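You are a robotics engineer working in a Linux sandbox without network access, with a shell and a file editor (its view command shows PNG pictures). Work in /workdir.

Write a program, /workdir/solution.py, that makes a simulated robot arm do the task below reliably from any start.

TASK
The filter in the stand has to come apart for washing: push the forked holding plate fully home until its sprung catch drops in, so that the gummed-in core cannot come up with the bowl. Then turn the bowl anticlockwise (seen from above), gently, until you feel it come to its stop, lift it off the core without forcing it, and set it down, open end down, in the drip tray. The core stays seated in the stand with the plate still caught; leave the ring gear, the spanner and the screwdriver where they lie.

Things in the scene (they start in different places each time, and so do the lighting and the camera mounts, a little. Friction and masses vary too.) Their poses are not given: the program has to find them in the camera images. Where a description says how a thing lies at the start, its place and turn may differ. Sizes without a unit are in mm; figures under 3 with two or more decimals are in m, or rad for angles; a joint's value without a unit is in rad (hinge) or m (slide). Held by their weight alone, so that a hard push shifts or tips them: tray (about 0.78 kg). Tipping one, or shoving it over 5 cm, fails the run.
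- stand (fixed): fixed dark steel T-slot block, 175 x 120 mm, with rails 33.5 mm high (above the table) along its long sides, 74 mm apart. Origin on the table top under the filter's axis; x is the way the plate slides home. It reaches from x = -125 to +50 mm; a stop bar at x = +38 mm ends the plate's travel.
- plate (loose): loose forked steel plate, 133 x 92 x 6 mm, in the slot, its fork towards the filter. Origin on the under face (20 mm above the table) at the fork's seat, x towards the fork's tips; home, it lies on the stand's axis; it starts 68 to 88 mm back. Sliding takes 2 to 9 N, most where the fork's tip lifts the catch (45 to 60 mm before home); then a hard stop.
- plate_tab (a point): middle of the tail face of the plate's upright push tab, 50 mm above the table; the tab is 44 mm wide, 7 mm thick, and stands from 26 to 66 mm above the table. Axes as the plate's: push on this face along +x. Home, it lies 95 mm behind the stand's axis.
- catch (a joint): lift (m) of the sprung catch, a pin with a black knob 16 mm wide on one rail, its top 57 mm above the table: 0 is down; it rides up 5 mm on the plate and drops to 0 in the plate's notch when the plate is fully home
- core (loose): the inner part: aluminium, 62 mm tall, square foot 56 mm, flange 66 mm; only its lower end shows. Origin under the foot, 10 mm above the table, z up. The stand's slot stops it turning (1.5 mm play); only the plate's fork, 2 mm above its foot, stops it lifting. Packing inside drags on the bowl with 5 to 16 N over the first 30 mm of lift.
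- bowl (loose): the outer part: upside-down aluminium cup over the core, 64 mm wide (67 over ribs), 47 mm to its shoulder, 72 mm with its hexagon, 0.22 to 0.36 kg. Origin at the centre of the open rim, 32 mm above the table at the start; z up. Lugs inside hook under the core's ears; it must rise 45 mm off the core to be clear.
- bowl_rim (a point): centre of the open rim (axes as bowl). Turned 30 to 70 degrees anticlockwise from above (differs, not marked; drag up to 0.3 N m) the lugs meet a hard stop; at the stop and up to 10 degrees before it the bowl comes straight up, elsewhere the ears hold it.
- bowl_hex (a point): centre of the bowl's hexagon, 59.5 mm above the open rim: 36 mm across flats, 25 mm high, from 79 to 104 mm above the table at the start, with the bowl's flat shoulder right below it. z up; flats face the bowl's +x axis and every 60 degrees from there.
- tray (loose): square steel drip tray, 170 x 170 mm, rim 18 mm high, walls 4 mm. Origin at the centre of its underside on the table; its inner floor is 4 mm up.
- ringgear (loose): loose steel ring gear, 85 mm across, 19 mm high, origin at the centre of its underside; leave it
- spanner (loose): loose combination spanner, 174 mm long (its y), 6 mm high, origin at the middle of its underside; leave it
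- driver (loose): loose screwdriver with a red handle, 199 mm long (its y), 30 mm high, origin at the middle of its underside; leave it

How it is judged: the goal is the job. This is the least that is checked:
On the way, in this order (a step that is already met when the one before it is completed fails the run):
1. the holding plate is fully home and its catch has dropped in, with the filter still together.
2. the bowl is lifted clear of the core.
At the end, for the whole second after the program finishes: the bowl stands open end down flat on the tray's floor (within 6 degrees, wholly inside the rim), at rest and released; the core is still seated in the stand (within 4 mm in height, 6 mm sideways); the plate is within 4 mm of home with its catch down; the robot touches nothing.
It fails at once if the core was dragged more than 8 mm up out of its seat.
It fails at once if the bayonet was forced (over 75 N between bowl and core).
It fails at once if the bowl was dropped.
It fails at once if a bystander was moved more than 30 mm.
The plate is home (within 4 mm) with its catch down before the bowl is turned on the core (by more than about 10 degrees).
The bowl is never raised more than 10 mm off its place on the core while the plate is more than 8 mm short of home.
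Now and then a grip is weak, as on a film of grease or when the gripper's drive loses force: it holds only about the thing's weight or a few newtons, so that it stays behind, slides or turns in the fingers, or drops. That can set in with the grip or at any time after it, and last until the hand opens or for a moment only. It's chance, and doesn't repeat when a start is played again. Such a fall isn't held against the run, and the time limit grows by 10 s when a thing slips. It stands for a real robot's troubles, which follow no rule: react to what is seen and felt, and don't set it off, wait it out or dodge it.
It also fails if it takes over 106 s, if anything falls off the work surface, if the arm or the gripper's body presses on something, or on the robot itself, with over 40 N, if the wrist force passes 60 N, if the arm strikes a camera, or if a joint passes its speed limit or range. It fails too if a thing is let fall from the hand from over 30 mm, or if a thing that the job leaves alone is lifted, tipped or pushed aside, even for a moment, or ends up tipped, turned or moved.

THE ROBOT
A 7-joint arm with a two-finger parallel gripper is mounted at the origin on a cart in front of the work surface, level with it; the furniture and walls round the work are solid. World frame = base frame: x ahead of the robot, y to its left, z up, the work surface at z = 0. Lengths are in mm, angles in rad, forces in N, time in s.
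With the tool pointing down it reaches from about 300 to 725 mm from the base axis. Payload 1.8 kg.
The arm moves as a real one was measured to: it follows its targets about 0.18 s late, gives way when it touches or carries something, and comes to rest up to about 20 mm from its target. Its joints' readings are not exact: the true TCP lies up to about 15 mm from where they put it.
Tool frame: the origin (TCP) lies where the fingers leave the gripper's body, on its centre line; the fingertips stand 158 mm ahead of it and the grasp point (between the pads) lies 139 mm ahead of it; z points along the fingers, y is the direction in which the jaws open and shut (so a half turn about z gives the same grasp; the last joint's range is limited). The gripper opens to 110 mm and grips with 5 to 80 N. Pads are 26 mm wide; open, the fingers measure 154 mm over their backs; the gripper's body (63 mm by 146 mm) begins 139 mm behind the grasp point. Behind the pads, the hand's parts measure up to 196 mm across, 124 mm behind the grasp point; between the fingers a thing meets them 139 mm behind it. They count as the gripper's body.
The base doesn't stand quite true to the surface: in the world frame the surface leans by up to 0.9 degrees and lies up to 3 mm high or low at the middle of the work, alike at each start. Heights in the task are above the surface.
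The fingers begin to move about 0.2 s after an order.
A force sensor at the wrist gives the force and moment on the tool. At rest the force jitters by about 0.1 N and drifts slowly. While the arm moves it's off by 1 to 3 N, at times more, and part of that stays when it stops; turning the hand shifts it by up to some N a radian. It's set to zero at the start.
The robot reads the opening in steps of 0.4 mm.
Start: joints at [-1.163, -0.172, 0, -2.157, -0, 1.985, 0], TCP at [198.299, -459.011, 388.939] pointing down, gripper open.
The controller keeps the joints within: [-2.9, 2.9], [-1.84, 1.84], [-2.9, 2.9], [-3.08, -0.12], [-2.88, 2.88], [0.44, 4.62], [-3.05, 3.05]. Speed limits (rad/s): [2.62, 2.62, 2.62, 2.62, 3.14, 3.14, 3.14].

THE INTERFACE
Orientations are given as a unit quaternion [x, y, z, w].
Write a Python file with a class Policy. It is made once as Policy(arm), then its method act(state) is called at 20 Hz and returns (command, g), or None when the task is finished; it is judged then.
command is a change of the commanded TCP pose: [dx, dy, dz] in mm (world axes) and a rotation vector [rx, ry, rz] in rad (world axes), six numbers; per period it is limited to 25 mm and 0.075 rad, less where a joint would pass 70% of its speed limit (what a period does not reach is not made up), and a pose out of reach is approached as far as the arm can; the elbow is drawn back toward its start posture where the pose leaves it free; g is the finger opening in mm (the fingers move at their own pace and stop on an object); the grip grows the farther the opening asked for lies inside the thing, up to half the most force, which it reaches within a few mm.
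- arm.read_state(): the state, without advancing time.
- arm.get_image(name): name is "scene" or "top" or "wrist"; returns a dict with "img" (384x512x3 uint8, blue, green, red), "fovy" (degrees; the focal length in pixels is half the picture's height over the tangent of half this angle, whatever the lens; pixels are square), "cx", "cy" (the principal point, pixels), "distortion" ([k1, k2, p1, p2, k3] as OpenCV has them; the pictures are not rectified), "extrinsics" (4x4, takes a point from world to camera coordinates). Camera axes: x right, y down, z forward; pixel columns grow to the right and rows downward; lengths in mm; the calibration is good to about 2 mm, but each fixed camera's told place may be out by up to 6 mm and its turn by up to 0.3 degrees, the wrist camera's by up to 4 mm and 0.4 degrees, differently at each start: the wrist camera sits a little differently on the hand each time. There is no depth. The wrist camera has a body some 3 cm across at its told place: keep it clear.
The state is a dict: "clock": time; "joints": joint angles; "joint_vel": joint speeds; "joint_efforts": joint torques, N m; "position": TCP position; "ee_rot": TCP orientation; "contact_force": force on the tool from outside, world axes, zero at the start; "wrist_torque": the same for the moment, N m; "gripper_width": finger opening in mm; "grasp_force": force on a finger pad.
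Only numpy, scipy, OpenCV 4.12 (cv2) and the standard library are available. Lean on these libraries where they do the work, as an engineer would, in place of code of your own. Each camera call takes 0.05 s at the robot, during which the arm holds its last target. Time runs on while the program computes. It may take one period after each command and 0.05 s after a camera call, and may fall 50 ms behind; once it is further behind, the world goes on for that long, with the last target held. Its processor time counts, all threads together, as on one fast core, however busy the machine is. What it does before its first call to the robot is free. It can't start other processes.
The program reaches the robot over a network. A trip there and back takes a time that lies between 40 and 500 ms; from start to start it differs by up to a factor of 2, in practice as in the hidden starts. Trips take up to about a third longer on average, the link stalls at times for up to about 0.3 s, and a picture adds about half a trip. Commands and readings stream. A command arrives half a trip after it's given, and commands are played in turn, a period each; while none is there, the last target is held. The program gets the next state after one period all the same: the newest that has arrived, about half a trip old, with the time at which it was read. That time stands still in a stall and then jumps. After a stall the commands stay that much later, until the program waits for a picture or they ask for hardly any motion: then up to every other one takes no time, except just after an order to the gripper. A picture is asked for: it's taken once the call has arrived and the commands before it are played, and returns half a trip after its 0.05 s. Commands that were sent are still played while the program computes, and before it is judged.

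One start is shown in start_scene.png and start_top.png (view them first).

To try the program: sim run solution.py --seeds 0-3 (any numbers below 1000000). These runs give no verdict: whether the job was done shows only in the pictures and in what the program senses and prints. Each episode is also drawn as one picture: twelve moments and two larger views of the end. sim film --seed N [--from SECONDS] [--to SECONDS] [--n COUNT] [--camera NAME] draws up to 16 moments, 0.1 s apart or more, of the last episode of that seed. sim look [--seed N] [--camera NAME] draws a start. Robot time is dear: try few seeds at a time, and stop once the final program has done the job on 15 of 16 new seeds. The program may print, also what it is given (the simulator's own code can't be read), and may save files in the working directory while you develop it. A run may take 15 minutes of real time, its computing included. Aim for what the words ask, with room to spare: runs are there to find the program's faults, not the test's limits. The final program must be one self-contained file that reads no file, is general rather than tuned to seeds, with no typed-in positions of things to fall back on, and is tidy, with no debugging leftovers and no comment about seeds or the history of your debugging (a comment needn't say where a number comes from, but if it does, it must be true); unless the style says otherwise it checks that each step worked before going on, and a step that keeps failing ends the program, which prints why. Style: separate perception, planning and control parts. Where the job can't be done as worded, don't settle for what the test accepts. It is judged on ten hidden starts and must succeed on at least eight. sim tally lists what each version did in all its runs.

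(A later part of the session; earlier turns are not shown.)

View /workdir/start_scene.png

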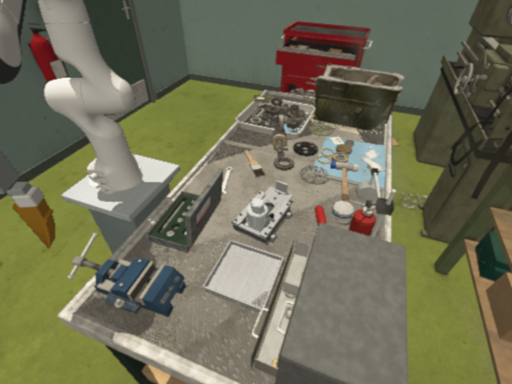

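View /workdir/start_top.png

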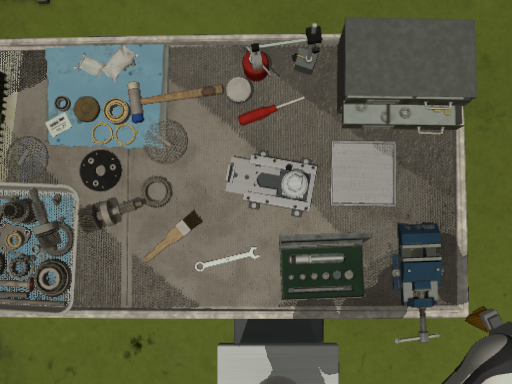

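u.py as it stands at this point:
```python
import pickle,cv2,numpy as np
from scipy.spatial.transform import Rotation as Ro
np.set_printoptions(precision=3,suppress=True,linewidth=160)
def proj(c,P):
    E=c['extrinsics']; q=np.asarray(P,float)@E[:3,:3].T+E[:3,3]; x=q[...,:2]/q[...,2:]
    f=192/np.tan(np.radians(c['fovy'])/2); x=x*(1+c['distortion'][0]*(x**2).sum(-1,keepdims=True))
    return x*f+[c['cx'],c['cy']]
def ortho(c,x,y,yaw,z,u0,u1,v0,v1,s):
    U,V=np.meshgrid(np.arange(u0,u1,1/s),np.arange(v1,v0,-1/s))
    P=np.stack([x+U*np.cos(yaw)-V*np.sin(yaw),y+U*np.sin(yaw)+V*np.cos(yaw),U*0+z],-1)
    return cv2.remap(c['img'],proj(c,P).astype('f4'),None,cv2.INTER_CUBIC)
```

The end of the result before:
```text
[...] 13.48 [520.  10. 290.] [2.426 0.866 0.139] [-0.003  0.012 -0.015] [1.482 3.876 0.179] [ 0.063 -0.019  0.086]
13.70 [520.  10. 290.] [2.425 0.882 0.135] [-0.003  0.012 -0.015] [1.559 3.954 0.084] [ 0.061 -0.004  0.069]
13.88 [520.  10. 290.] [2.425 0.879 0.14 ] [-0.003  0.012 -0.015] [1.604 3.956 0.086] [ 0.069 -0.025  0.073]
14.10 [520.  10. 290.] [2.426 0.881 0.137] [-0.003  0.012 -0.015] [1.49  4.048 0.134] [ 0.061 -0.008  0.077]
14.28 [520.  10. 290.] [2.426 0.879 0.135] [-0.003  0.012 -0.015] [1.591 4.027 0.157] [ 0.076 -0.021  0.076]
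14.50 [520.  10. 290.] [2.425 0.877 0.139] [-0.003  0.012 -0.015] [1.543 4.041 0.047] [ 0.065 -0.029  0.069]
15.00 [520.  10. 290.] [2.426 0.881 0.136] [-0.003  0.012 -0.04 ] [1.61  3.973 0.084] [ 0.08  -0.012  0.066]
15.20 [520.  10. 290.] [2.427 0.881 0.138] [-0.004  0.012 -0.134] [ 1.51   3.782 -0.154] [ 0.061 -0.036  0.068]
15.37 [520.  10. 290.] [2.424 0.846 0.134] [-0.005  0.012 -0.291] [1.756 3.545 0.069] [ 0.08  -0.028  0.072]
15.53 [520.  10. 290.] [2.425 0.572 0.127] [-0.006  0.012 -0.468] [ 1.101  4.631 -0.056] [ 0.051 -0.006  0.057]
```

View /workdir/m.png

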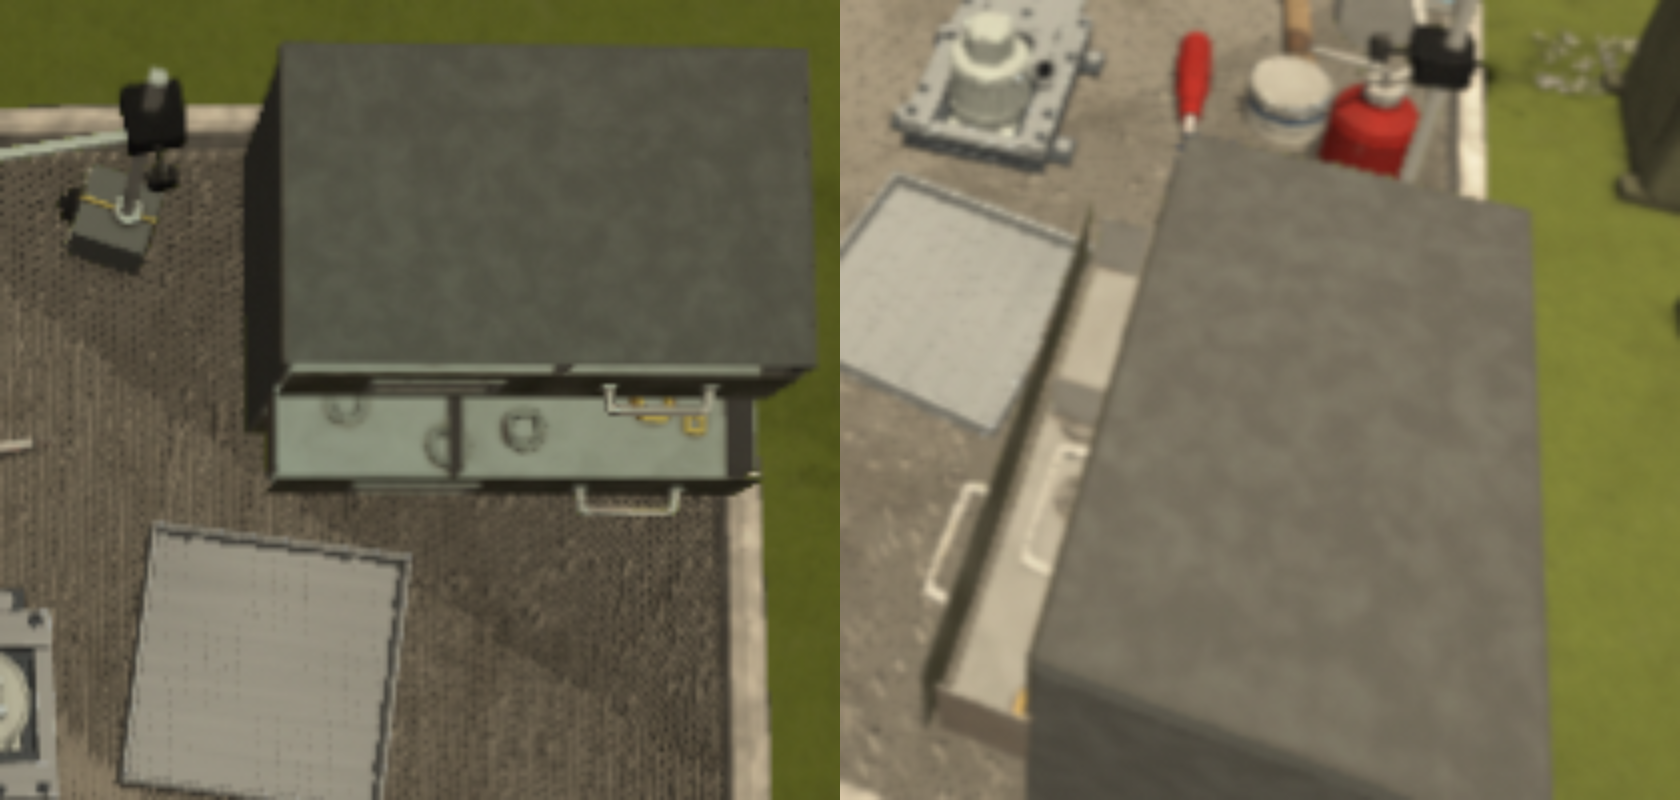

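```bash
cd /workdir; cat > a2.py <<'E'
from u import *
from scipy.optimize import least_squares
l,ims=pickle.load(open('d/p1.pk','rb'))
t,s=ims[0][1],ims[1][1]
for a,b in [((342,91.5),(306.2,217.7)),((338,122),(282.5,236.5)),((372.5,138.5),(281,243.5))]:
    r=least_squares(lambda P:np.r_[proj(t,P)-a,proj(s,P)-b],[600,-200,100]);print(r.x,r.fun)
o=[]
for i in (2,8,10):
    n,c,st=ims[i];R=Ro.from_quat(st['ee_rot']);w=st['gripper_width']/2
    im=cv2.resize(c['img'],None,fx=4,fy=4,interpolation=cv2.INTER_CUBIC)
    for x in(-13,13):
      for y in(-w,w):
        for z in(158,139,120,60):
            p=proj(c,R.apply([x,y,z])+st['position']); cv2.circle(im,tuple(np.int32(p*4+1.5).tolist()),3,(0,255,0) if x>0 else (255,0,0),-1)
    o.append(im[720:1220,300:1600])
cv2.imwrite('m.png',np.vstack(o))
E
python3 a2.py
```

View /workdir/m.png

```text
[ 760.337 -157.763  191.997] [-0.369 -1.346 -1.434  0.148]
[ 706.131 -156.674  107.674] [-0.624 -1.785 -2.02   0.194]
[ 687.436 -222.621  141.592] [ -5.235 -13.33  -14.305   1.314]
```

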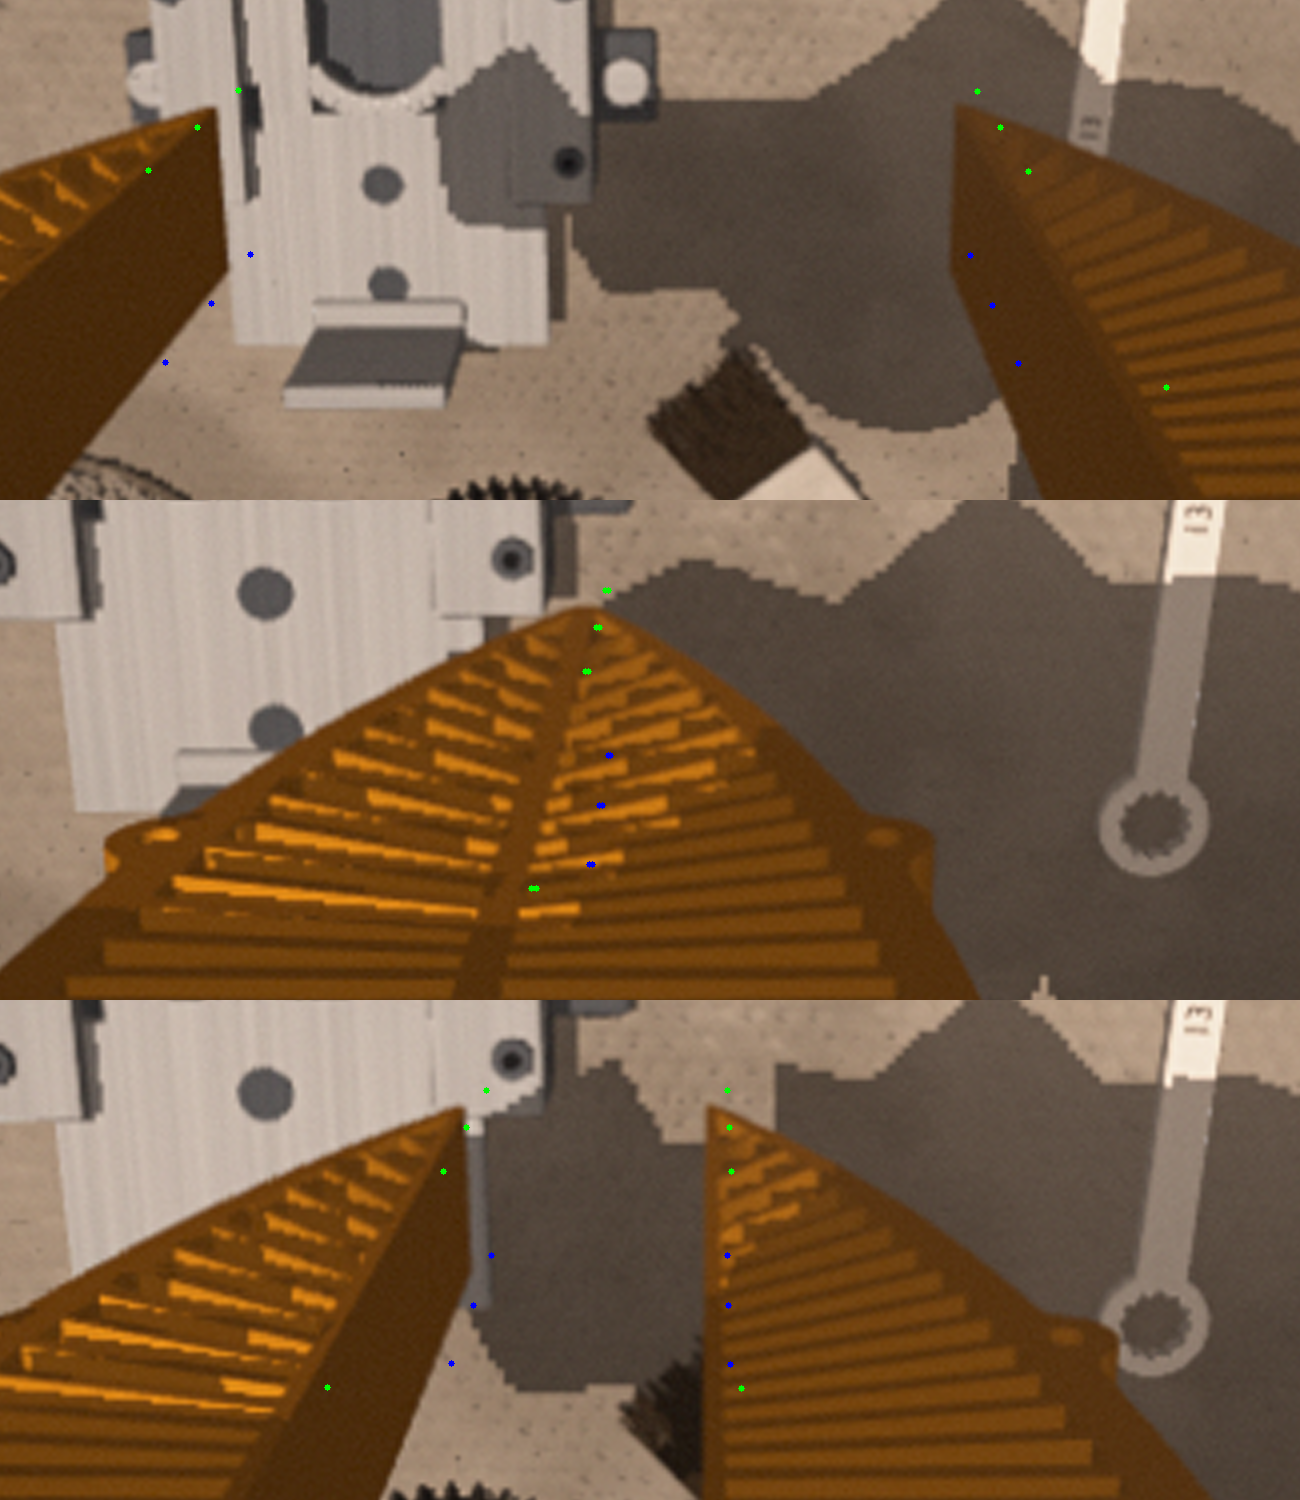

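```bash
cd /workdir; cat > a_perc.py <<'E'
"""Take the filter apart: latch the holding plate, undo the bayonet, put the bowl in the tray.

Parts: perception (pictures to poses), planning (poses to hand poses), control (motion
and force primitives, written as generators that yield one command per period), and the
job that strings them together.  Units: mm, rad, N, N m, s.
"""
from collections import deque, namedtuple

import cv2
import numpy as np
from scipy.ndimage import map_coordinates
from scipy.optimize import least_squares, minimize
from scipy.spatial.transform import Rotation

cv2.setNumThreads(1)

DEG = np.pi / 180
UP = np.array([0.0, 0.0, 1.0])

# Hand, in the tool frame.
TIP_Z = 158.0
PAD_HALF = 13.0

# Stand and plate, in their own frames.
RAIL_Z = 33.5
SCREWS = np.array([[x, y, 37.0] for x in (-112, -62, 12, 40) for y in (-54, 54)])
KNOB = np.array([-21.5, 41.5, 57.0])
PLATE_HOLES = np.array([[-76.0, 0.0, 26.0], [-45.0, 0.0, 26.0]])
TAB_X = -95.0

# Bowl; heights are above its rim.
RIM_Z = 32.0
BOWL_R = 33.0
SHOULDER_Z = 47.0
HEX_TOP_Z = 72.0
HEX_FLATS = 36.0
CROWN_R = 16.2
CLEAR_LIFT = 45.0

# Tray.
TRAY_HALF = 85.0
TRAY_RIM_Z = 18.0
TRAY_FLOOR_Z = 4.0


class Failure(Exception):
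    """The job cannot go on; the message says why."""


class Pose:
    """A rigid frame: position p and rotation R."""

    def __init__(self, p, R):
        self.p = np.array(p, float)
        self.R = R

    @classmethod
    def level(cls, p, yaw):
        return cls(p, Rotation.from_rotvec(yaw * UP))

    @property
    def yaw(self):
        x = self.axis(0)
        return np.arctan2(x[1], x[0])

    def axis(self, i):
        return self.R.as_matrix()[:, i]

    def world(self, local):
        return np.asarray(local, float) @ self.R.as_matrix().T + self.p

    def local(self, world):
        return (np.asarray(world, float) - self.p) @ self.R.as_matrix()

    def shifted(self, d):
        return Pose(self.p + d, self.R)


def wrap(angle, period=2 * np.pi):
    return (angle + period / 2) % period - period / 2


def circle(radius, z, angles):
    angles = np.asarray(angles, float)
    return np.stack([radius * np.cos(angles), radius * np.sin(angles), np.full(angles.shape, z)], -1)


def grid(*axes):
    return np.stack(np.meshgrid(*axes, indexing="ij"), -1).reshape(-1, len(axes))


# ------------------------------------------------------------------ perception


def sample(image, pixels):
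    return map_coordinates(image, [pixels[..., 1], pixels[..., 0]], order=1, mode="nearest")


class View:
    """A picture with its camera model; `shift` corrects the camera's place, in camera axes."""

    def __init__(self, shot, shift=(0.0, 0.0, 0.0)):
        self.bgr = shot["img"].astype(np.float32)
        self.focal = self.bgr.shape[0] / 2 / np.tan(shot["fovy"] * DEG / 2)
        self.centre = np.array([shot["cx"], shot["cy"]])
        self.distortion = np.asarray(shot["distortion"], float)
        extrinsics = np.asarray(shot["extrinsics"], float)
        self.R, self.t = extrinsics[:3, :3], extrinsics[:3, 3] + shift
        self.eye = -self.R.T @ self.t
        # On a log scale an edge is as strong in shadow as in light.
        self.log = np.log(self.bgr.mean(2) + 10)
        self.white = self.bgr.min(2)
        smooth = cv2.GaussianBlur(self.log, (0, 0), 0.7)
        self.gradient = [cv2.Sobel(smooth, -1, dx, 1 - dx, scale=1 / 8) for dx in (1, 0)]

    def project(self, points, shift=0.0):
        q = points @ self.R.T + self.t + shift
        x, y = q[..., 0] / q[..., 2], q[..., 1] / q[..., 2]
        k1, k2, p1, p2, k3 = self.distortion
        r2 = x * x + y * y
        radial = 1 + r2 * (k1 + r2 * (k2 + r2 * k3))
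        u = x * radial + 2 * p1 * x * y + p2 * (r2 + 2 * x * x)
        v = y * radial + 2 * p2 * x * y + p1 * (r2 + 2 * y * y)
        return np.stack([u, v], -1) * self.focal + self.centre

    def rectify(self, image, frame, xs, ys, z):
        """`image` seen square on to the plane at height z of `frame`: rows ys, columns xs."""
        x, y = np.meshgrid(xs, ys)
        pixels = self.project(frame.world(np.stack([x, y, np.full(x.shape, z)], -1)))
        return cv2.remap(image, pixels.astype(np.float32), None, cv2.INTER_LINEAR,
                         borderMode=cv2.BORDER_REPLICATE)

    def edge_strength(self, a, b, samples):
        """Mean brightness step across each segment from a to b."""
        a, b = self.project(a), self.project(b)
        along = b - a
        u = (np.arange(samples)[:, None] + 0.5) / samples
        pixels = a[..., None, :] + u * along[..., None, :]
        gx, gy = (sample(g, pixels).mean(-1) for g in self.gradient)
        return np.abs(gx * along[..., 1] - gy * along[..., 0]) / (np.linalg.norm(along, axis=-1) + 1e-6)


# The overhead search covers what the arm can reach.
MAP_STEP = 3.0
MAP_CENTRE = np.array([520.0, 0.0, 0.0])
MAP_AXIS = np.arange(-480.0, 481.0, MAP_STEP)


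def draw_template(x_range, y_range, background, boxes, discs=()):
    """Plan view from boxes (x0, x1, y0, y1, shade) and discs (x, y, r, shade), and its corner."""
    x, y = np.meshgrid(np.arange(*x_range) + 0.5, np.arange(*y_range) + 0.5)
    image = np.full(x.shape, background, np.float32)
    for x0, x1, y0, y1, shade in boxes:
        image[(x > x0) & (x < x1) & (y > y0) & (y < y1)] = shade
    for cx, cy, r, shade in discs:
        image[np.hypot(x - cx, y - cy) < r] = shade
    image = cv2.resize(image, None, fx=1 / MAP_STEP, fy=1 / MAP_STEP, interpolation=cv2.INTER_AREA)
    return image, np.array([x_range[0], y_range[0]]) + MAP_STEP / 2


def match_template(view, template, z, yaws):
    """Best (score, pose) of a plan-view template lying at height z."""
    image, corner = template
    plan = view.rectify(view.white, Pose.level(MAP_CENTRE, 0), MAP_AXIS, MAP_AXIS, z)
    middle = (len(MAP_AXIS) - 1) / 2

    def best_at(yaw):
        turn = cv2.getRotationMatrix2D((middle, middle), yaw / DEG, 1)
        turned = cv2.warpAffine(plan, turn, plan.shape, borderValue=float(plan.mean()))
        _, score, _, cell = cv2.minMaxLoc(cv2.matchTemplate(turned, image, cv2.TM_CCOEFF_NORMED))
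        origin = MAP_AXIS[list(cell)] - corner
        return score, Pose.level(Pose.level(MAP_CENTRE, yaw).world([*origin, 0]), yaw)

    rough = max(map(best_at, yaws), key=lambda m: m[0])[1].yaw
    return max(map(best_at, rough + np.arange(-4, 5) * DEG), key=lambda m: m[0])


def find_stand(view):
    """Rough pose of the stand from overhead."""
    feet = [(x - 14, x + 14, -78, 78, 0.25) for x in (-95, 20)]
    body = [(-168, -120, -46, 46, 0.8), (-125, 50, -60, 60, 0.8),
            (-92, -38, -18, 18, 0.3), (-40, 38, -37, 37, 0.25)]
    discs = [(x, y, 6.5, 0.8) for x in (-95, 20) for y in (-70, 70)]
    discs += [(x, y, 4, 0.3) for x, y, _ in SCREWS] + [(*KNOB[:2], 8, 0.05), (0, 0, 34, 0.9)]
    template = draw_template((-165, 66), (-84, 84), 0.45, feet + body, discs)
    score, pose = match_template(view, template, RAIL_Z, np.arange(0, 360, 6) * DEG)
    if score < 0.45:
        raise Failure("the stand is not in the overhead picture")
    return pose, score


def find_tray(view):
    """Pose of the tray from overhead: a pale, even square on the darker bench."""
    box = (-TRAY_HALF, TRAY_HALF, -TRAY_HALF, TRAY_HALF, 1.0)
    template = draw_template((-102, 102), (-102, 102), 0.0, [box])
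    score, pose = match_template(view, template, TRAY_RIM_Z / 2, np.arange(0, 90, 6) * DEG)
    if score < 0.5:
        raise Failure("the tray is not in the overhead picture")
    return pose, score


def calibrate_wrist(view, tips, opening):
    """Shift of the wrist camera that lays the open fingers' outline on their picture."""
    blue, _, red = np.moveaxis(view.bgr, 2, 0)
    orange = cv2.GaussianBlur(np.clip((red - 2 * blue) / 35, 0, 1), (0, 0), 1.0)
    points, inward = [], []
    for y in (-opening / 2, opening / 2):
        for x in np.linspace(-PAD_HALF + 3, PAD_HALF - 3, 12):
            points.append([x, y, 0])
            inward.append([0, np.sign(y) * 0.6, 0])
        for z in np.linspace(-30, -4, 12):
            points.append([-PAD_HALF, y, z])
            inward.append([0.8, 0, 0])
    inside = tips.world(np.add(points, inward))
    outside = tips.world(np.subtract(points, inward))

    def cost(shift):
        return (sample(orange, view.project(outside, shift))
                - sample(orange, view.project(inside, shift))).mean(-1)

    shifts = grid(np.arange(-7, 7.1), np.arange(-7, 7.1), np.arange(-4, 4.1, 2))
    start = shifts[np.argmin(cost(shifts[:, None]))]
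    simplex = start + np.vstack([np.zeros(3), np.eye(3)])
    fit = minimize(cost, start, method="Nelder-Mead", options={"initial_simplex": simplex, "xatol": 0.05})
    if fit.fun > -0.25:
        raise Failure("the fingertips are not seen in the wrist picture")
    return fit.x


def fit_stand(view, guess):
    """Pose of the stand from the screw heads on its rails, or None if too few are seen."""
    step, z = 0.5, SCREWS[0, 2]
    xs, ys = np.arange(-170, 100, step), np.arange(-110, 110, step)
    plan = view.rectify(view.log, guess, xs, ys, z)
    spots = cv2.GaussianBlur(plan, (0, 0), 4.0 / step) - cv2.GaussianBlur(plan, (0, 0), 1.5 / step)

    # Slide, turn and scale the whole pattern first, then take each screw's own peak.
    capped = cv2.dilate(np.clip(spots, -0.1, 0.3), np.ones((3, 3)))
    offsets = grid(np.arange(-35, 35.1, 1.5), np.arange(-35, 35.1, 1.5))
    corner = np.array([xs[0], ys[0]])
    best = (-np.inf, None)
    for yaw, scale in grid(np.arange(-5, 5.1) * DEG, np.arange(0.94, 1.061, 0.02)):
        pattern = scale * Rotation.from_rotvec(yaw * UP).apply(SCREWS)[:, :2]
        cells = np.rint((pattern + offsets[:, None] - corner) / step).astype(int)
        scores = capped[cells[..., 1], cells[..., 0]].sum(1)
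        if scores.max() > best[0]:
            best = (scores.max(), cells[scores.argmax()])
    model, seen = [], []
    for screw, (col, row) in zip(SCREWS, best[1]):
        patch = spots[row - 7:row + 8, col - 7:col + 8]
        if patch.max() > 0.15:
            m = cv2.moments(np.maximum(patch - 0.7 * patch.max(), 0))
            cell = np.array([col, row]) - 7 + np.array([m["m10"], m["m01"]]) / m["m00"]
            model.append(screw)
            seen.append(view.project(guess.world([*(corner + cell * step), z])))
    if len(model) < 5:
        return None

    def pose(q):
        return Pose(q[:3], Rotation.from_rotvec([q[3], q[4], 0]) * Rotation.from_rotvec(q[5] * UP))

    def residual(q):
        return np.r_[(view.project(pose(q).world(model)) - seen).ravel(), q[3:5] * 15]

    fit = least_squares(residual, [*guess.p, 0, 0, guess.yaw], loss="cauchy", f_scale=0.5, x_scale="jac")
    errors = np.linalg.norm(fit.fun[:-2].reshape(-1, 2), axis=1)
    return pose(fit.x) if (errors < 1.2).sum() >= 5 else None


def disc_contrast(view, frame, centres, radius):
    """How much darker than its surround a level disc is, for each of its candidate centres."""
    angles = np.arange(0, 360, 15) * DEG
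    inner, outer = (sample(view.log, view.project(frame.world(centres[..., None, :] + circle(r, 0, angles))))
                    for r in (radius - 0.9, radius + 0.9))
    return np.clip(outer - inner, -0.8, 0.8).mean(-1)


def measure_plate(view, stand):
    """How far the plate is short of home, from the two holes in it; None if they are hidden."""
    offsets = grid(np.arange(-95, 5, 0.5), np.arange(-2, 2.1), [0.0])
    scores = disc_contrast(view, stand, offsets[:, None] + PLATE_HOLES, 5.5)
    best = scores.sum(1).argmax()
    return -offsets[best, 0] if scores[best].sum() > 0.4 else None


def measure_catch(view, stand):
    """Lift of the catch, from the parallax of its knob in a slanting view."""
    lifts = grid([0.0], [0.0], np.arange(-4, 10, 0.25))
    angles = np.arange(0, 360, 7.5) * DEG
    rim = stand.world(KNOB + lifts[:, None] + circle(8.0, 0, angles))
    # Only the far edge of the knob's top is its outline.
    sight = stand.world(KNOB) - view.eye
    far = (circle(1, 0, angles) @ stand.R.inv().apply(sight) > 0.3 * np.linalg.norm(sight[:2]))
    strength = view.edge_strength(rim[:, far], np.roll(rim, 1, axis=1)[:, far], 1)
    return lifts[strength.mean(1).argmax(), 2]


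def round_score(view, frame, rims):
    """Edge support for an upright bowl's shoulder and crown, for each candidate rim centre."""
    angles = np.arange(0, 361, 10) * DEG
    score = 0
    for radius, z, weight in ((BOWL_R, SHOULDER_Z - 2, 1.0), (CROWN_R, HEX_TOP_Z, 0.5)):
        ring = frame.world(rims[:, None] + circle(radius, z, angles))
        score = score + weight * np.sqrt(view.edge_strength(ring[:, :-1], ring[:, 1:], 1)).mean(1)
    return score


def hexagon_score(view, frame, rims, yaws):
    """Edge support for the flats that face the camera, for each candidate rim centre and yaw."""
    normals = yaws[:, None] + np.arange(6) * 60 * DEG
    radius = HEX_FLATS / np.sqrt(3)
    left, right = (rims[:, None] + circle(radius, 0, normals + s * 30 * DEG) for s in (-1, 1))
    facing = ((frame.local(view.eye) - left) * circle(1, 0, normals)).sum(-1) > 0
    score = 0
    for z in (SHOULDER_Z, HEX_TOP_Z - 1.5):
        strength = view.edge_strength(frame.world(left + z * UP), frame.world(right + z * UP), 10)
        score = score + (np.sqrt(strength) * facing).sum(1)
    return score
E
cat > t1.py <<'E'
from a_perc import *
import pickle,time
np.set_printoptions(precision=2,suppress=True,linewidth=160)
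l,ims=pickle.load(open('d/p1.pk','rb'))
top=ims[0][1]
for i in range(1,7):
    c=dict(top,img=cv2.imread(f'pics/look_{i}.png'));v=View(c);t=time.time();s,a=find_stand(v);tr,b=find_tray(v);print(s.p,s.yaw/DEG,a,tr.p,tr.yaw/DEG,b,time.time()-t)
g=find_stand(View(top))[0]
def tips(st): R=Rotation.from_quat(st['ee_rot']);return Pose(st['position']+R.apply([0,0,158]),R)
st,o=pickle.load(open('d/p0.pk','rb'));print(calibrate_wrist(View(o['wrist']),tips(st),st['gripper_width']))
for n,c,st in ims:
    if n!='wrist':continue
    t=time.time()
    if st['gripper_width']>100: sh=calibrate_wrist(View(c),tips(st),st['gripper_width'])
    v=View(c,sh);s=fit_stand(v,g)
    if s is None: print(sh,None);continue
    print(sh,s.p,s.R.as_euler('xyz',degrees=True),'eye',s.local(v.eye),measure_plate(v,s),measure_catch(v,s),time.time()-t)
    r=grid(np.arange(-4,4.1,.5),np.arange(-4,4.1,.5),[32.]);sc=round_score(v,s,r);print('   round',r[sc.argmax()],sc.max(),np.median(sc))
    r=grid([0],[0],np.arange(20,80.));sc=round_score(v,s,r);print('   z',r[sc.argmax()],sc.max(),np.median(sc))
    q=grid(np.arange(-2,2.1,1),np.arange(-2,2.1,1),[32.],np.arange(-30,30)*DEG);sc=hexagon_score(v,s,q[:,:3],q[:,3]);print('   hex',q[sc.argmax()]/[1,1,1,DEG],sc.reshape(-1,60).max(0)[::4])
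E
python3 t1.py
```

```text
[580.68  24.63   0.  ] -88.00000000000001 0.856397807598114 [ 601.96 -163.33    0.  ] 81.0 0.8941639065742493 0.17514896392822266
[583.67  85.59   0.  ] -99.00000000000003 0.6536450982093811 [ 586.71 -209.87    0.  ] 75.99999999999999 0.9141818284988403 0.1716296672821045
[605.59 -86.25   0.  ] -73.99999999999997 0.8221043348312378 [ 562.89 -311.25    0.  ] 86.0 0.8792394995689392 0.1715409755706787
[566.23 -40.14   0.  ] -100.00000000000003 0.8451478481292725 [ 539.29 -237.72    0.  ] 5.000000000000002 0.9246265292167664 0.1681675910949707
[520.44  -7.64   0.  ] -98.00000000000001 0.803132951259613 [ 567.71 -242.42    0.  ] 86.0 0.8824400305747986 0.16594743728637695
[587.05 -99.9    0.  ] -92.00000000000001 0.7781745195388794 [ 555.89 -329.88    0.  ] 85.0 0.8624566197395325 0.16579198837280273
[-3.1   2.1  -1.53]
[-3.19  2.11 -1.56] [590.99   6.83   0.94] [ -0.45   0.55 -89.  ] eye [ 16.21 -94.93 446.9 ] 77.0 -3.5 0.11335515975952148
   round [ 0.  -0.5 32. ] 0.5063931942992245 0.359845569206409
   z [ 0.  0. 33.] 0.5006313599625862 0.3272154340562007
   hex [ 0. -1. 32. -2.] [1.76 1.73 1.72 1.72 1.76 1.84 2.04 2.24 1.97 1.95 1.85 1.71 1.57 1.93 1.82]
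[-3.18  1.88 -1.26] [590.55   9.19   3.02] [  0.05   0.2  -88.83] eye [ 20.83 -85.76 356.45] 76.5 -3.75 0.09325313568115234
   round [ 0.5 -1.  32. ] 0.524724604756009 0.3369977226348063
   z [ 0.  0. 30.] 0.49234486230003416 0.3034709563709178
   hex [ 0.  0. 32.  1.] [1.62 1.59 1.6  1.61 1.68 1.81 1.98 2.19 2.07 1.97 1.8  1.59 1.42 1.31 1.62]
[-3.16  1.87 -1.02] [590.04   9.25   2.38] [  0.06   0.52 -88.71] eye [ 66.6  -88.42 351.12] 76.5 -4.0 0.09538078308105469
   round [ 1.  -1.5 32. ] 0.4009494103025131 0.2809236448928214
   z [ 0.  0. 25.] 0.3811211932113908 0.260575361820386
   hex [-1.  0. 32.  3.] [1.23 1.23 1.24 1.29 1.46 1.87 2.07 2.44 2.67 2.62 2.38 2.12 1.92 1.8  1.82]
[-2.95  2.04 -1.2 ] None
[-2.91  2.32 -1.65] [589.14   7.56   1.55] [ -0.    -0.06 -88.77] eye [-77.71 -45.35 348.88] 76.5 -4.0 0.09445047378540039
   round [-1. -1. 32.] 0.33160958307319544 0.24358550840401005
   z [ 0.  0. 22.] 0.3171425170315455 0.2588642036894757
   hex [ 0.  1. 32. 13.] [1.16 1.17 1.17 1.24 1.39 0.89 0.96 1.07 1.15 1.13 1.04 1.55 1.41 1.21 1.17]
[-2.91  2.32 -1.65] None
[-2.91  2.32 -1.65] None
[-3.04  2.16 -1.8 ] [588.22   5.17  -3.5 ] [  0.36  -2.62 -89.27] eye [ 263.35 -109.29  400.84] None 0.0 0.09557032585144043
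   round [ 4. -1. 32.] 0.41015125168891164 0.3007247613617021
   z [ 0.  0. 26.] 0.38554037635198013 0.23085105523114596
   hex [ 1.  1. 32.  3.] [2.15 2.15 2.19 2.25 2.31 2.4  2.51 2.65 2.71 2.07 1.97 2.41 2.32 2.27 2.21]
```

```bash
cd /workdir; cat > t2.py <<'E'
from a_perc import *
import pickle,time
np.set_printoptions(precision=2,suppress=True,linewidth=160)
l,ims=pickle.load(open('d/p1.pk','rb'))
g=Pose.level([590,8,2],-89*DEG);sh=[-3.1,2.05,-1.4]
o=[]
for i in(2,4,5,6,7,8):
    v=View(ims[i][1],sh);s=fit_stand(v,g)
    print(i,s and (s.p,s.R.as_euler('xyz',degrees=True),s.local(v.eye)))
    s=s or g
    c=v.project(s.world([0,10,65.]));K=5
    M=np.array([[K,0,400-K*c[0]],[0,K,400-K*c[1]]]);im=cv2.warpAffine(ims[i][1]['img'],M,(800,800),flags=cv2.INTER_CUBIC)
    def dr(P,col):
        for p in v.project(s.world(P)): cv2.circle(im,tuple(np.rint(M@[*p,1]).astype(int).tolist()),1,col,-1)
    A=np.arange(0,360,10)*DEG
    dr(KNOB+circle(8,0,A),(0,255,0));dr(circle(33,77,A),(0,0,255));dr(circle(16.2,104,A),(255,0,0));dr(SCREWS,(0,255,255));dr(circle(33,32,A),(0,155,255))
    dr(circle(20.8,79,np.arange(30,390,60)*DEG),(255,0,255));dr(circle(20.8,102.5,np.arange(30,390,60)*DEG),(255,0,255))
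    o.append(im[60:740,80:720])
cv2.imwrite('m.png',np.vstack([np.hstack(o[:3]),np.hstack(o[3:])]))
E
python3 t2.py
```

View /workdir/m.png

```text
2 (array([591.63,   6.42,   3.8 ]), array([  0.  ,  -0.  , -89.21]), array([ 20.39, -91.87, 444.76]))
4 (array([590.63,   9.07,   2.81]), array([  0.06,   0.21, -88.82]), array([ 20.75, -85.73, 356.49]))
5 (array([589.94,   9.01,   2.23]), array([  0.09,   0.4 , -88.73]), array([ 67.21, -88.04, 350.78]))
6 (array([588.5 ,   8.57,   1.3 ]), array([ -0.21,   0.41, -88.85]), array([ 14.52,   7.74, 349.09]))
7 (array([589.28,   7.32,   1.98]), array([ -0.1 ,  -0.11, -88.76]), array([-77.45, -45.86, 348.73]))
8 None
```

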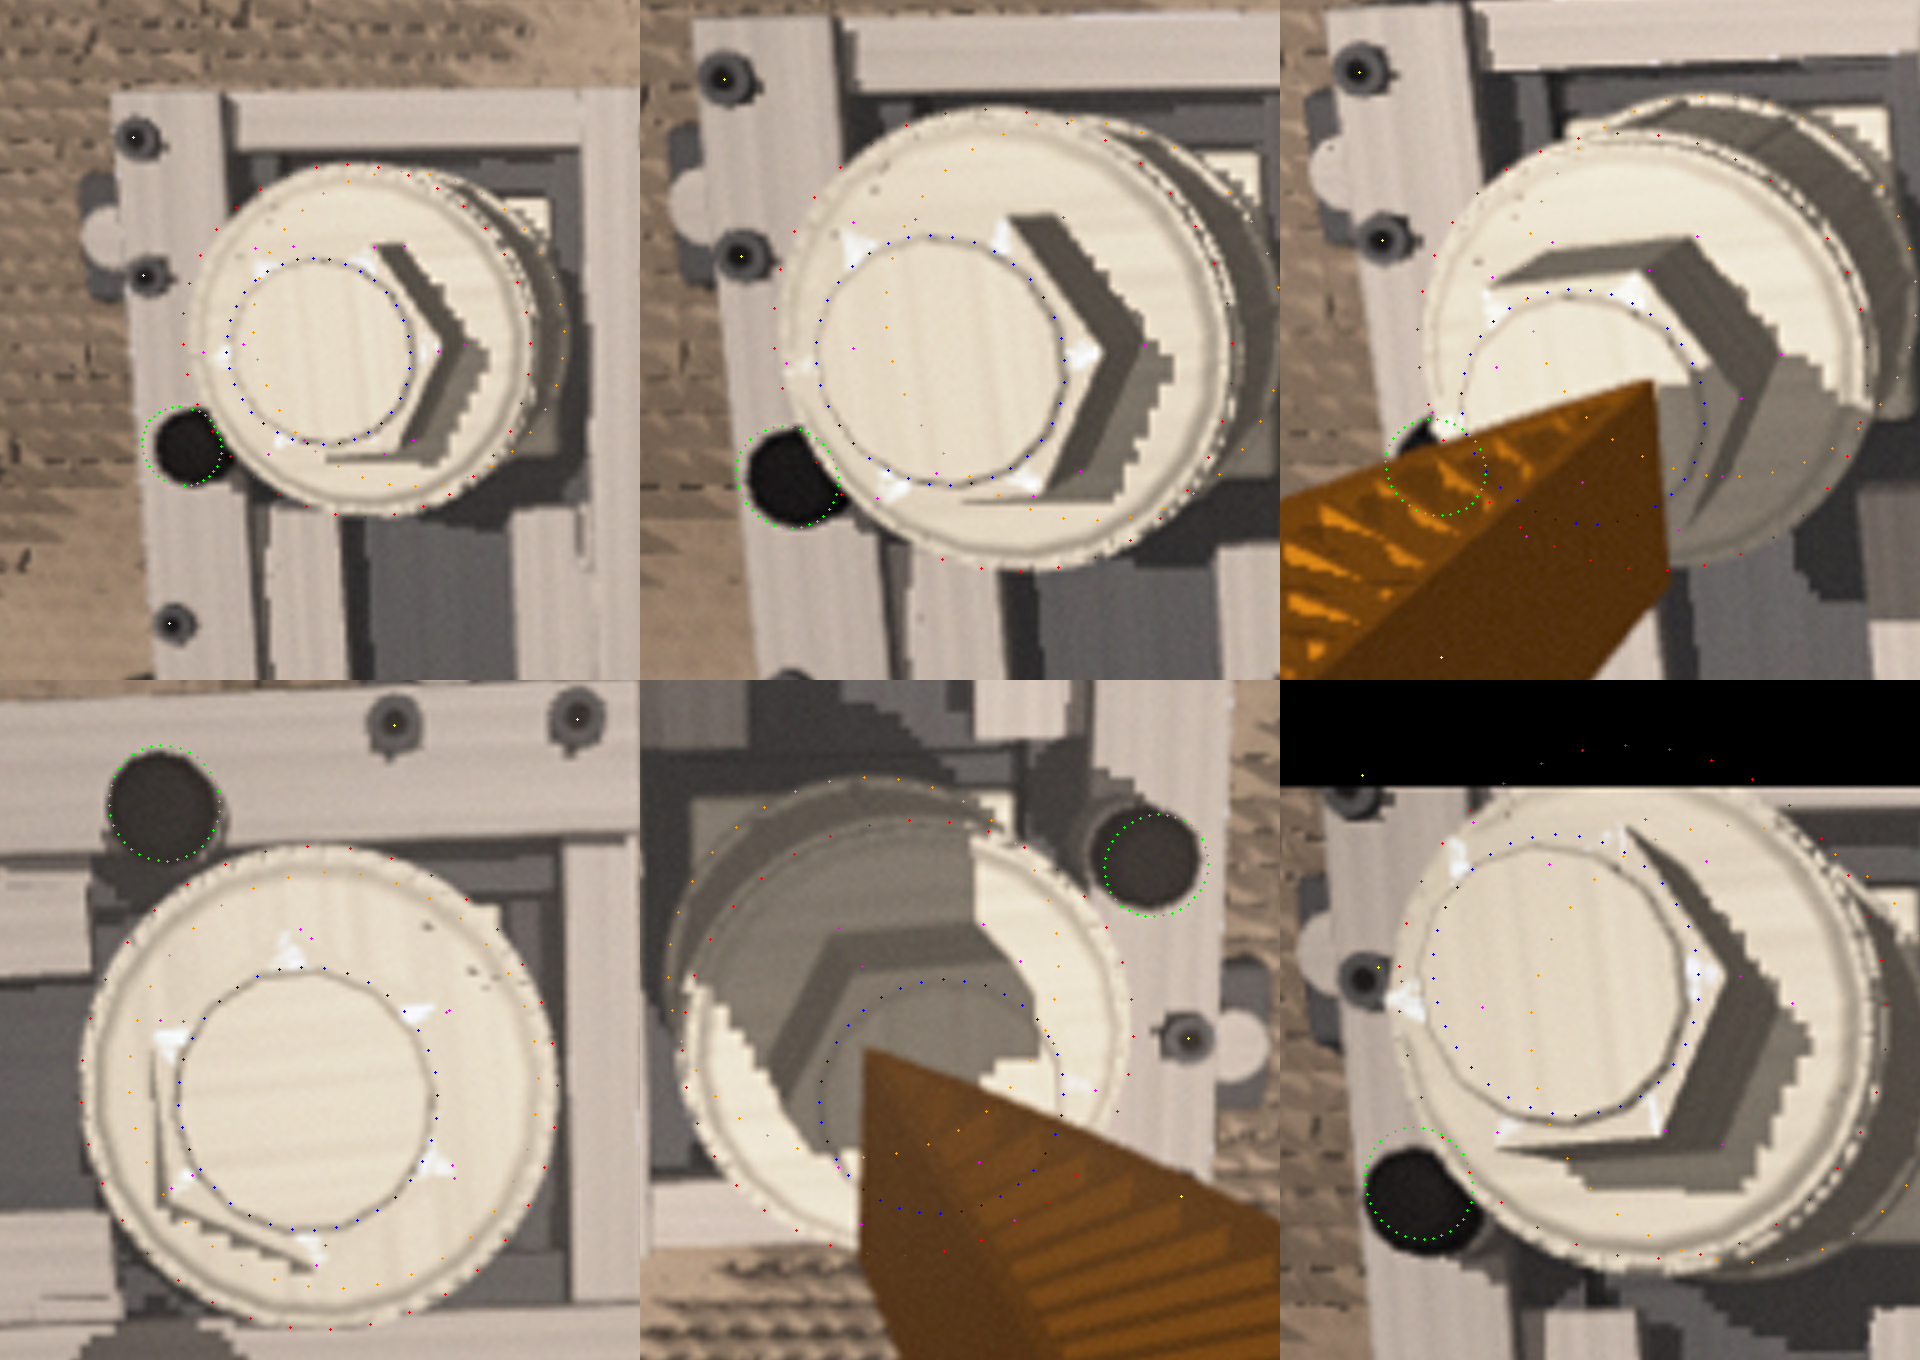

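```bash
cd /workdir; python3 - <<'E'
s=open('a_perc.py').read()
s=s.replace("""    spots = cv2.GaussianBlur(plan, (0, 0), 4.0 / step) - cv2.GaussianBlur(plan, (0, 0), 1.5 / step)
""","""    spots = dark_spots(plan, 2.2 / step)
""").replace("np.clip(spots, -0.1, 0.3)","np.clip(spots, 0, 0.15)").replace("patch.max() > 0.15","patch.max() > 0.07")
s=s.replace('''def fit_stand(''','''def dark_spots(image, sigma):
    """Smaller eigenvalue of the Hessian: high on dark spots, near zero on edges and lines."""
    smooth = cv2.GaussianBlur(image, (0, 0), sigma)
    xx, yy, xy = (cv2.Sobel(smooth, -1, *d, scale=sigma ** 2 / 4) for d in ((2, 0), (0, 2), (1, 1)))
    return (xx + yy) / 2 - np.hypot((xx - yy) / 2, xy)


def fit_stand(''')
s=s.replace("[-21.5, 41.5, 57.0]","[-22.0, 40.5, 57.0]")
s=s.replace('''    def edge_strength(self, a, b, samples):
        """Mean brightness step across each segment from a to b."""''','''    def edge_step(self, a, b, samples):
        """How much brighter it is to the left than to the right of each segment from a to b."""''')
s=s.replace("return np.abs(gx * along[..., 1] - gy * along[..., 0]) /","return (gx * along[..., 1] - gy * along[..., 0]) /")
s=s.replace("strength = view.edge_strength(rim[:, far]","strength = view.edge_step(rim[:, far]")
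s=s[:s.index('def round_score')]+'''def round_score(view, frame, rims):
    """Support for an upright bowl at each candidate rim centre.

    The cues are the thin dark ring on top of the hexagon and the outline of the pale shoulder.
    """
    angles = np.arange(0, 360, 10) * DEG

    def ring(radius, z):
        return sample(view.log, view.project(frame.world(rims[:, None] + circle(radius, z, angles))))

    line = np.minimum(ring(CROWN_R - 1.2, HEX_TOP_Z), ring(CROWN_R + 1.2, HEX_TOP_Z)) - ring(CROWN_R, HEX_TOP_Z)
    outline = ring(BOWL_R - 1.2, SHOULDER_Z - 2) - ring(BOWL_R + 1.2, SHOULDER_Z - 2)
    return (np.clip(line / 0.12, -0.3, 1).mean(1) + np.clip(outline / 0.25, -1, 1).mean(1)) / 2


def hexagon_score(view, frame, rims, yaws,zt=3):
    """Support for the dark flats that face the camera, at each candidate rim centre and yaw."""
    normals = yaws[:, None] + np.arange(6) * 60 * DEG
    radius = HEX_FLATS / np.sqrt(3)
    a, b = (rims[:, None] + circle(radius, 0, normals + s * 30 * DEG) for s in (-1, 1))
    facing = ((frame.local(view.eye) - a) * circle(1, 0, normals)).sum(-1) > 0
    top, foot = (HEX_TOP_Z - zt) * UP, SHOULDER_Z * UP
    steps = (view.edge_step(frame.world(a + top), frame.world(b + top), 10)
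             + view.edge_step(frame.world(b + foot), frame.world(a + foot), 10))
    return (steps * facing).sum(1)
'''
open('a_perc.py','w').write(s)
s=open('t1.py').read()
s=s.replace("q[:,3]);print('   hex'","q[:,3]);print([round(hexagon_score(v,s,q[:,:3],q[:,3],z).max(),2) for z in range(7)]);print('   hex'")
open('t1.py','w').write(s)
E
python3 t1.py | tail -n +7 | sed 's/np.float64//g'
```

```text
[-3.1   2.1  -1.53]
[-3.19  2.11 -1.56] [591.12   6.53   2.9 ] [  0.01   0.13 -89.  ] eye [ 19.2  -91.4  445.57] 76.5 -3.0 0.10426831245422363
   round [ 0.  0. 32.] 0.7451569 0.08259928
   z [ 0.  0. 32.] 0.7451569 0.054542758
[(0.99), (0.98), (1.02), (1.03), (1.03), (1.02), (1.0)]
   hex [ 0.  0. 32.  4.] [0.42 0.37 0.38 0.43 0.52 0.63 0.77 0.96 1.   1.   0.88 0.73 0.6  0.51 0.48]
[-3.18  1.88 -1.26] [590.48   9.05   3.49] [  0.18   0.1  -88.87] eye [ 21.38 -84.92 356.12] 76.5 -2.25 0.09038305282592773
   round [ 0.  0. 32.] 0.75231344 0.098757155
   z [ 0.  0. 32.] 0.75231344 0.07399434
[(1.08), (1.15), (1.16), (1.13), (1.04), (0.93), (0.94)]
   hex [ 0.  0. 32.  2.] [0.36 0.36 0.36 0.41 0.48 0.57 0.73 0.94 1.13 1.02 0.85 0.65 0.51 0.44 0.42]
[-3.16  1.87 -1.02] None
[-2.95  2.04 -1.2 ] [588.88   8.77   2.02] [  0.35   0.56 -88.83] eye [ 13.66  10.77 348.52] 76.0 -0.5 0.09143328666687012
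   round [-1.   0.5 32. ] 0.7822627 0.094677046
   z [ 0.  0. 32.] 0.6025894 0.07455769
[(0.01), (0.01), (0.01), (0.01), (0.01), (0.01), (0.01)]
   hex [ -2.  -2.  32. -20.] [0.   0.01 0.01 0.01 0.01 0.01 0.01 0.01 0.   0.   0.   0.   0.   0.   0.  ]
[-2.91  2.32 -1.65] [589.37   7.28   2.36] [  0.32  -0.51 -88.76] eye [-75.23 -43.58 348.93] 76.5 -2.0 0.08511042594909668
   round [ 0.5  0.  32. ] 0.2812054 0.042194
   z [ 0.  0. 34.] 0.26026022 0.04994954
[(0.32), (0.32), (0.32), (0.31), (0.28), (0.26), (0.24)]
   hex [ 1.  0. 32.  3.] [0.18 0.17 0.17 0.17 0.18 0.18 0.23 0.28 0.3  0.29 0.26 0.26 0.22 0.2  0.18]
[-2.91  2.32 -1.65] [591.64   9.74   4.49] [  0.56  -0.24 -88.86] eye [-34.26 -88.68 346.18] 76.5 -2.75 0.07066917419433594
   round [ 1.   0.5 32. ] 0.5778579 0.1011095
   z [ 0.  0. 34.] 0.4761463 0.076445535
[(1.32), (1.38), (1.34), (1.22), (1.27), (1.24), (1.14)]
   hex [ 1.  0. 32.  4.] [0.3  0.31 0.31 0.33 0.38 0.48 0.68 0.98 1.22 1.19 1.01 0.77 0.57 0.43 0.36]
[-2.91  2.32 -1.65] [591.7    9.86   4.2 ] [  0.61  -0.11 -88.83] eye [-34.96 -88.42 346.49] 45.5 -2.75 0.07135581970214844
   round [ 0.5  0.5 32. ] 0.5950362 0.10410415
   z [ 0.  0. 33.] 0.48999953 0.066027686
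[(1.28), (1.31), (1.25), (1.22), (1.26), (1.22), (1.12)]
   hex [ 1.  1. 32.  3.] [0.29 0.29 0.31 0.33 0.37 0.48 0.67 0.95 1.2  1.17 0.97 0.77 0.57 0.42 0.35]
[-3.04  2.16 -1.8 ] [588.27   4.79  -3.24] [  0.6   -3.08 -89.36] eye [ 266.34 -107.35  398.9 ] None 0.25 0.0922849178314209
   round [ 1.   1.5 32. ] 0.46596175 0.09424794
   z [ 0.  0. 26.] 0.21098216 -0.013877734
[(1.28), (1.36), (1.38), (1.23), (1.12), (0.94), (0.77)]
   hex [ 0.  1. 32.  2.] [0.79 0.79 0.8  0.84 0.88 0.95 1.06 1.18 1.23 0.97 0.89 0.95 0.89 0.83 0.8 ]
```

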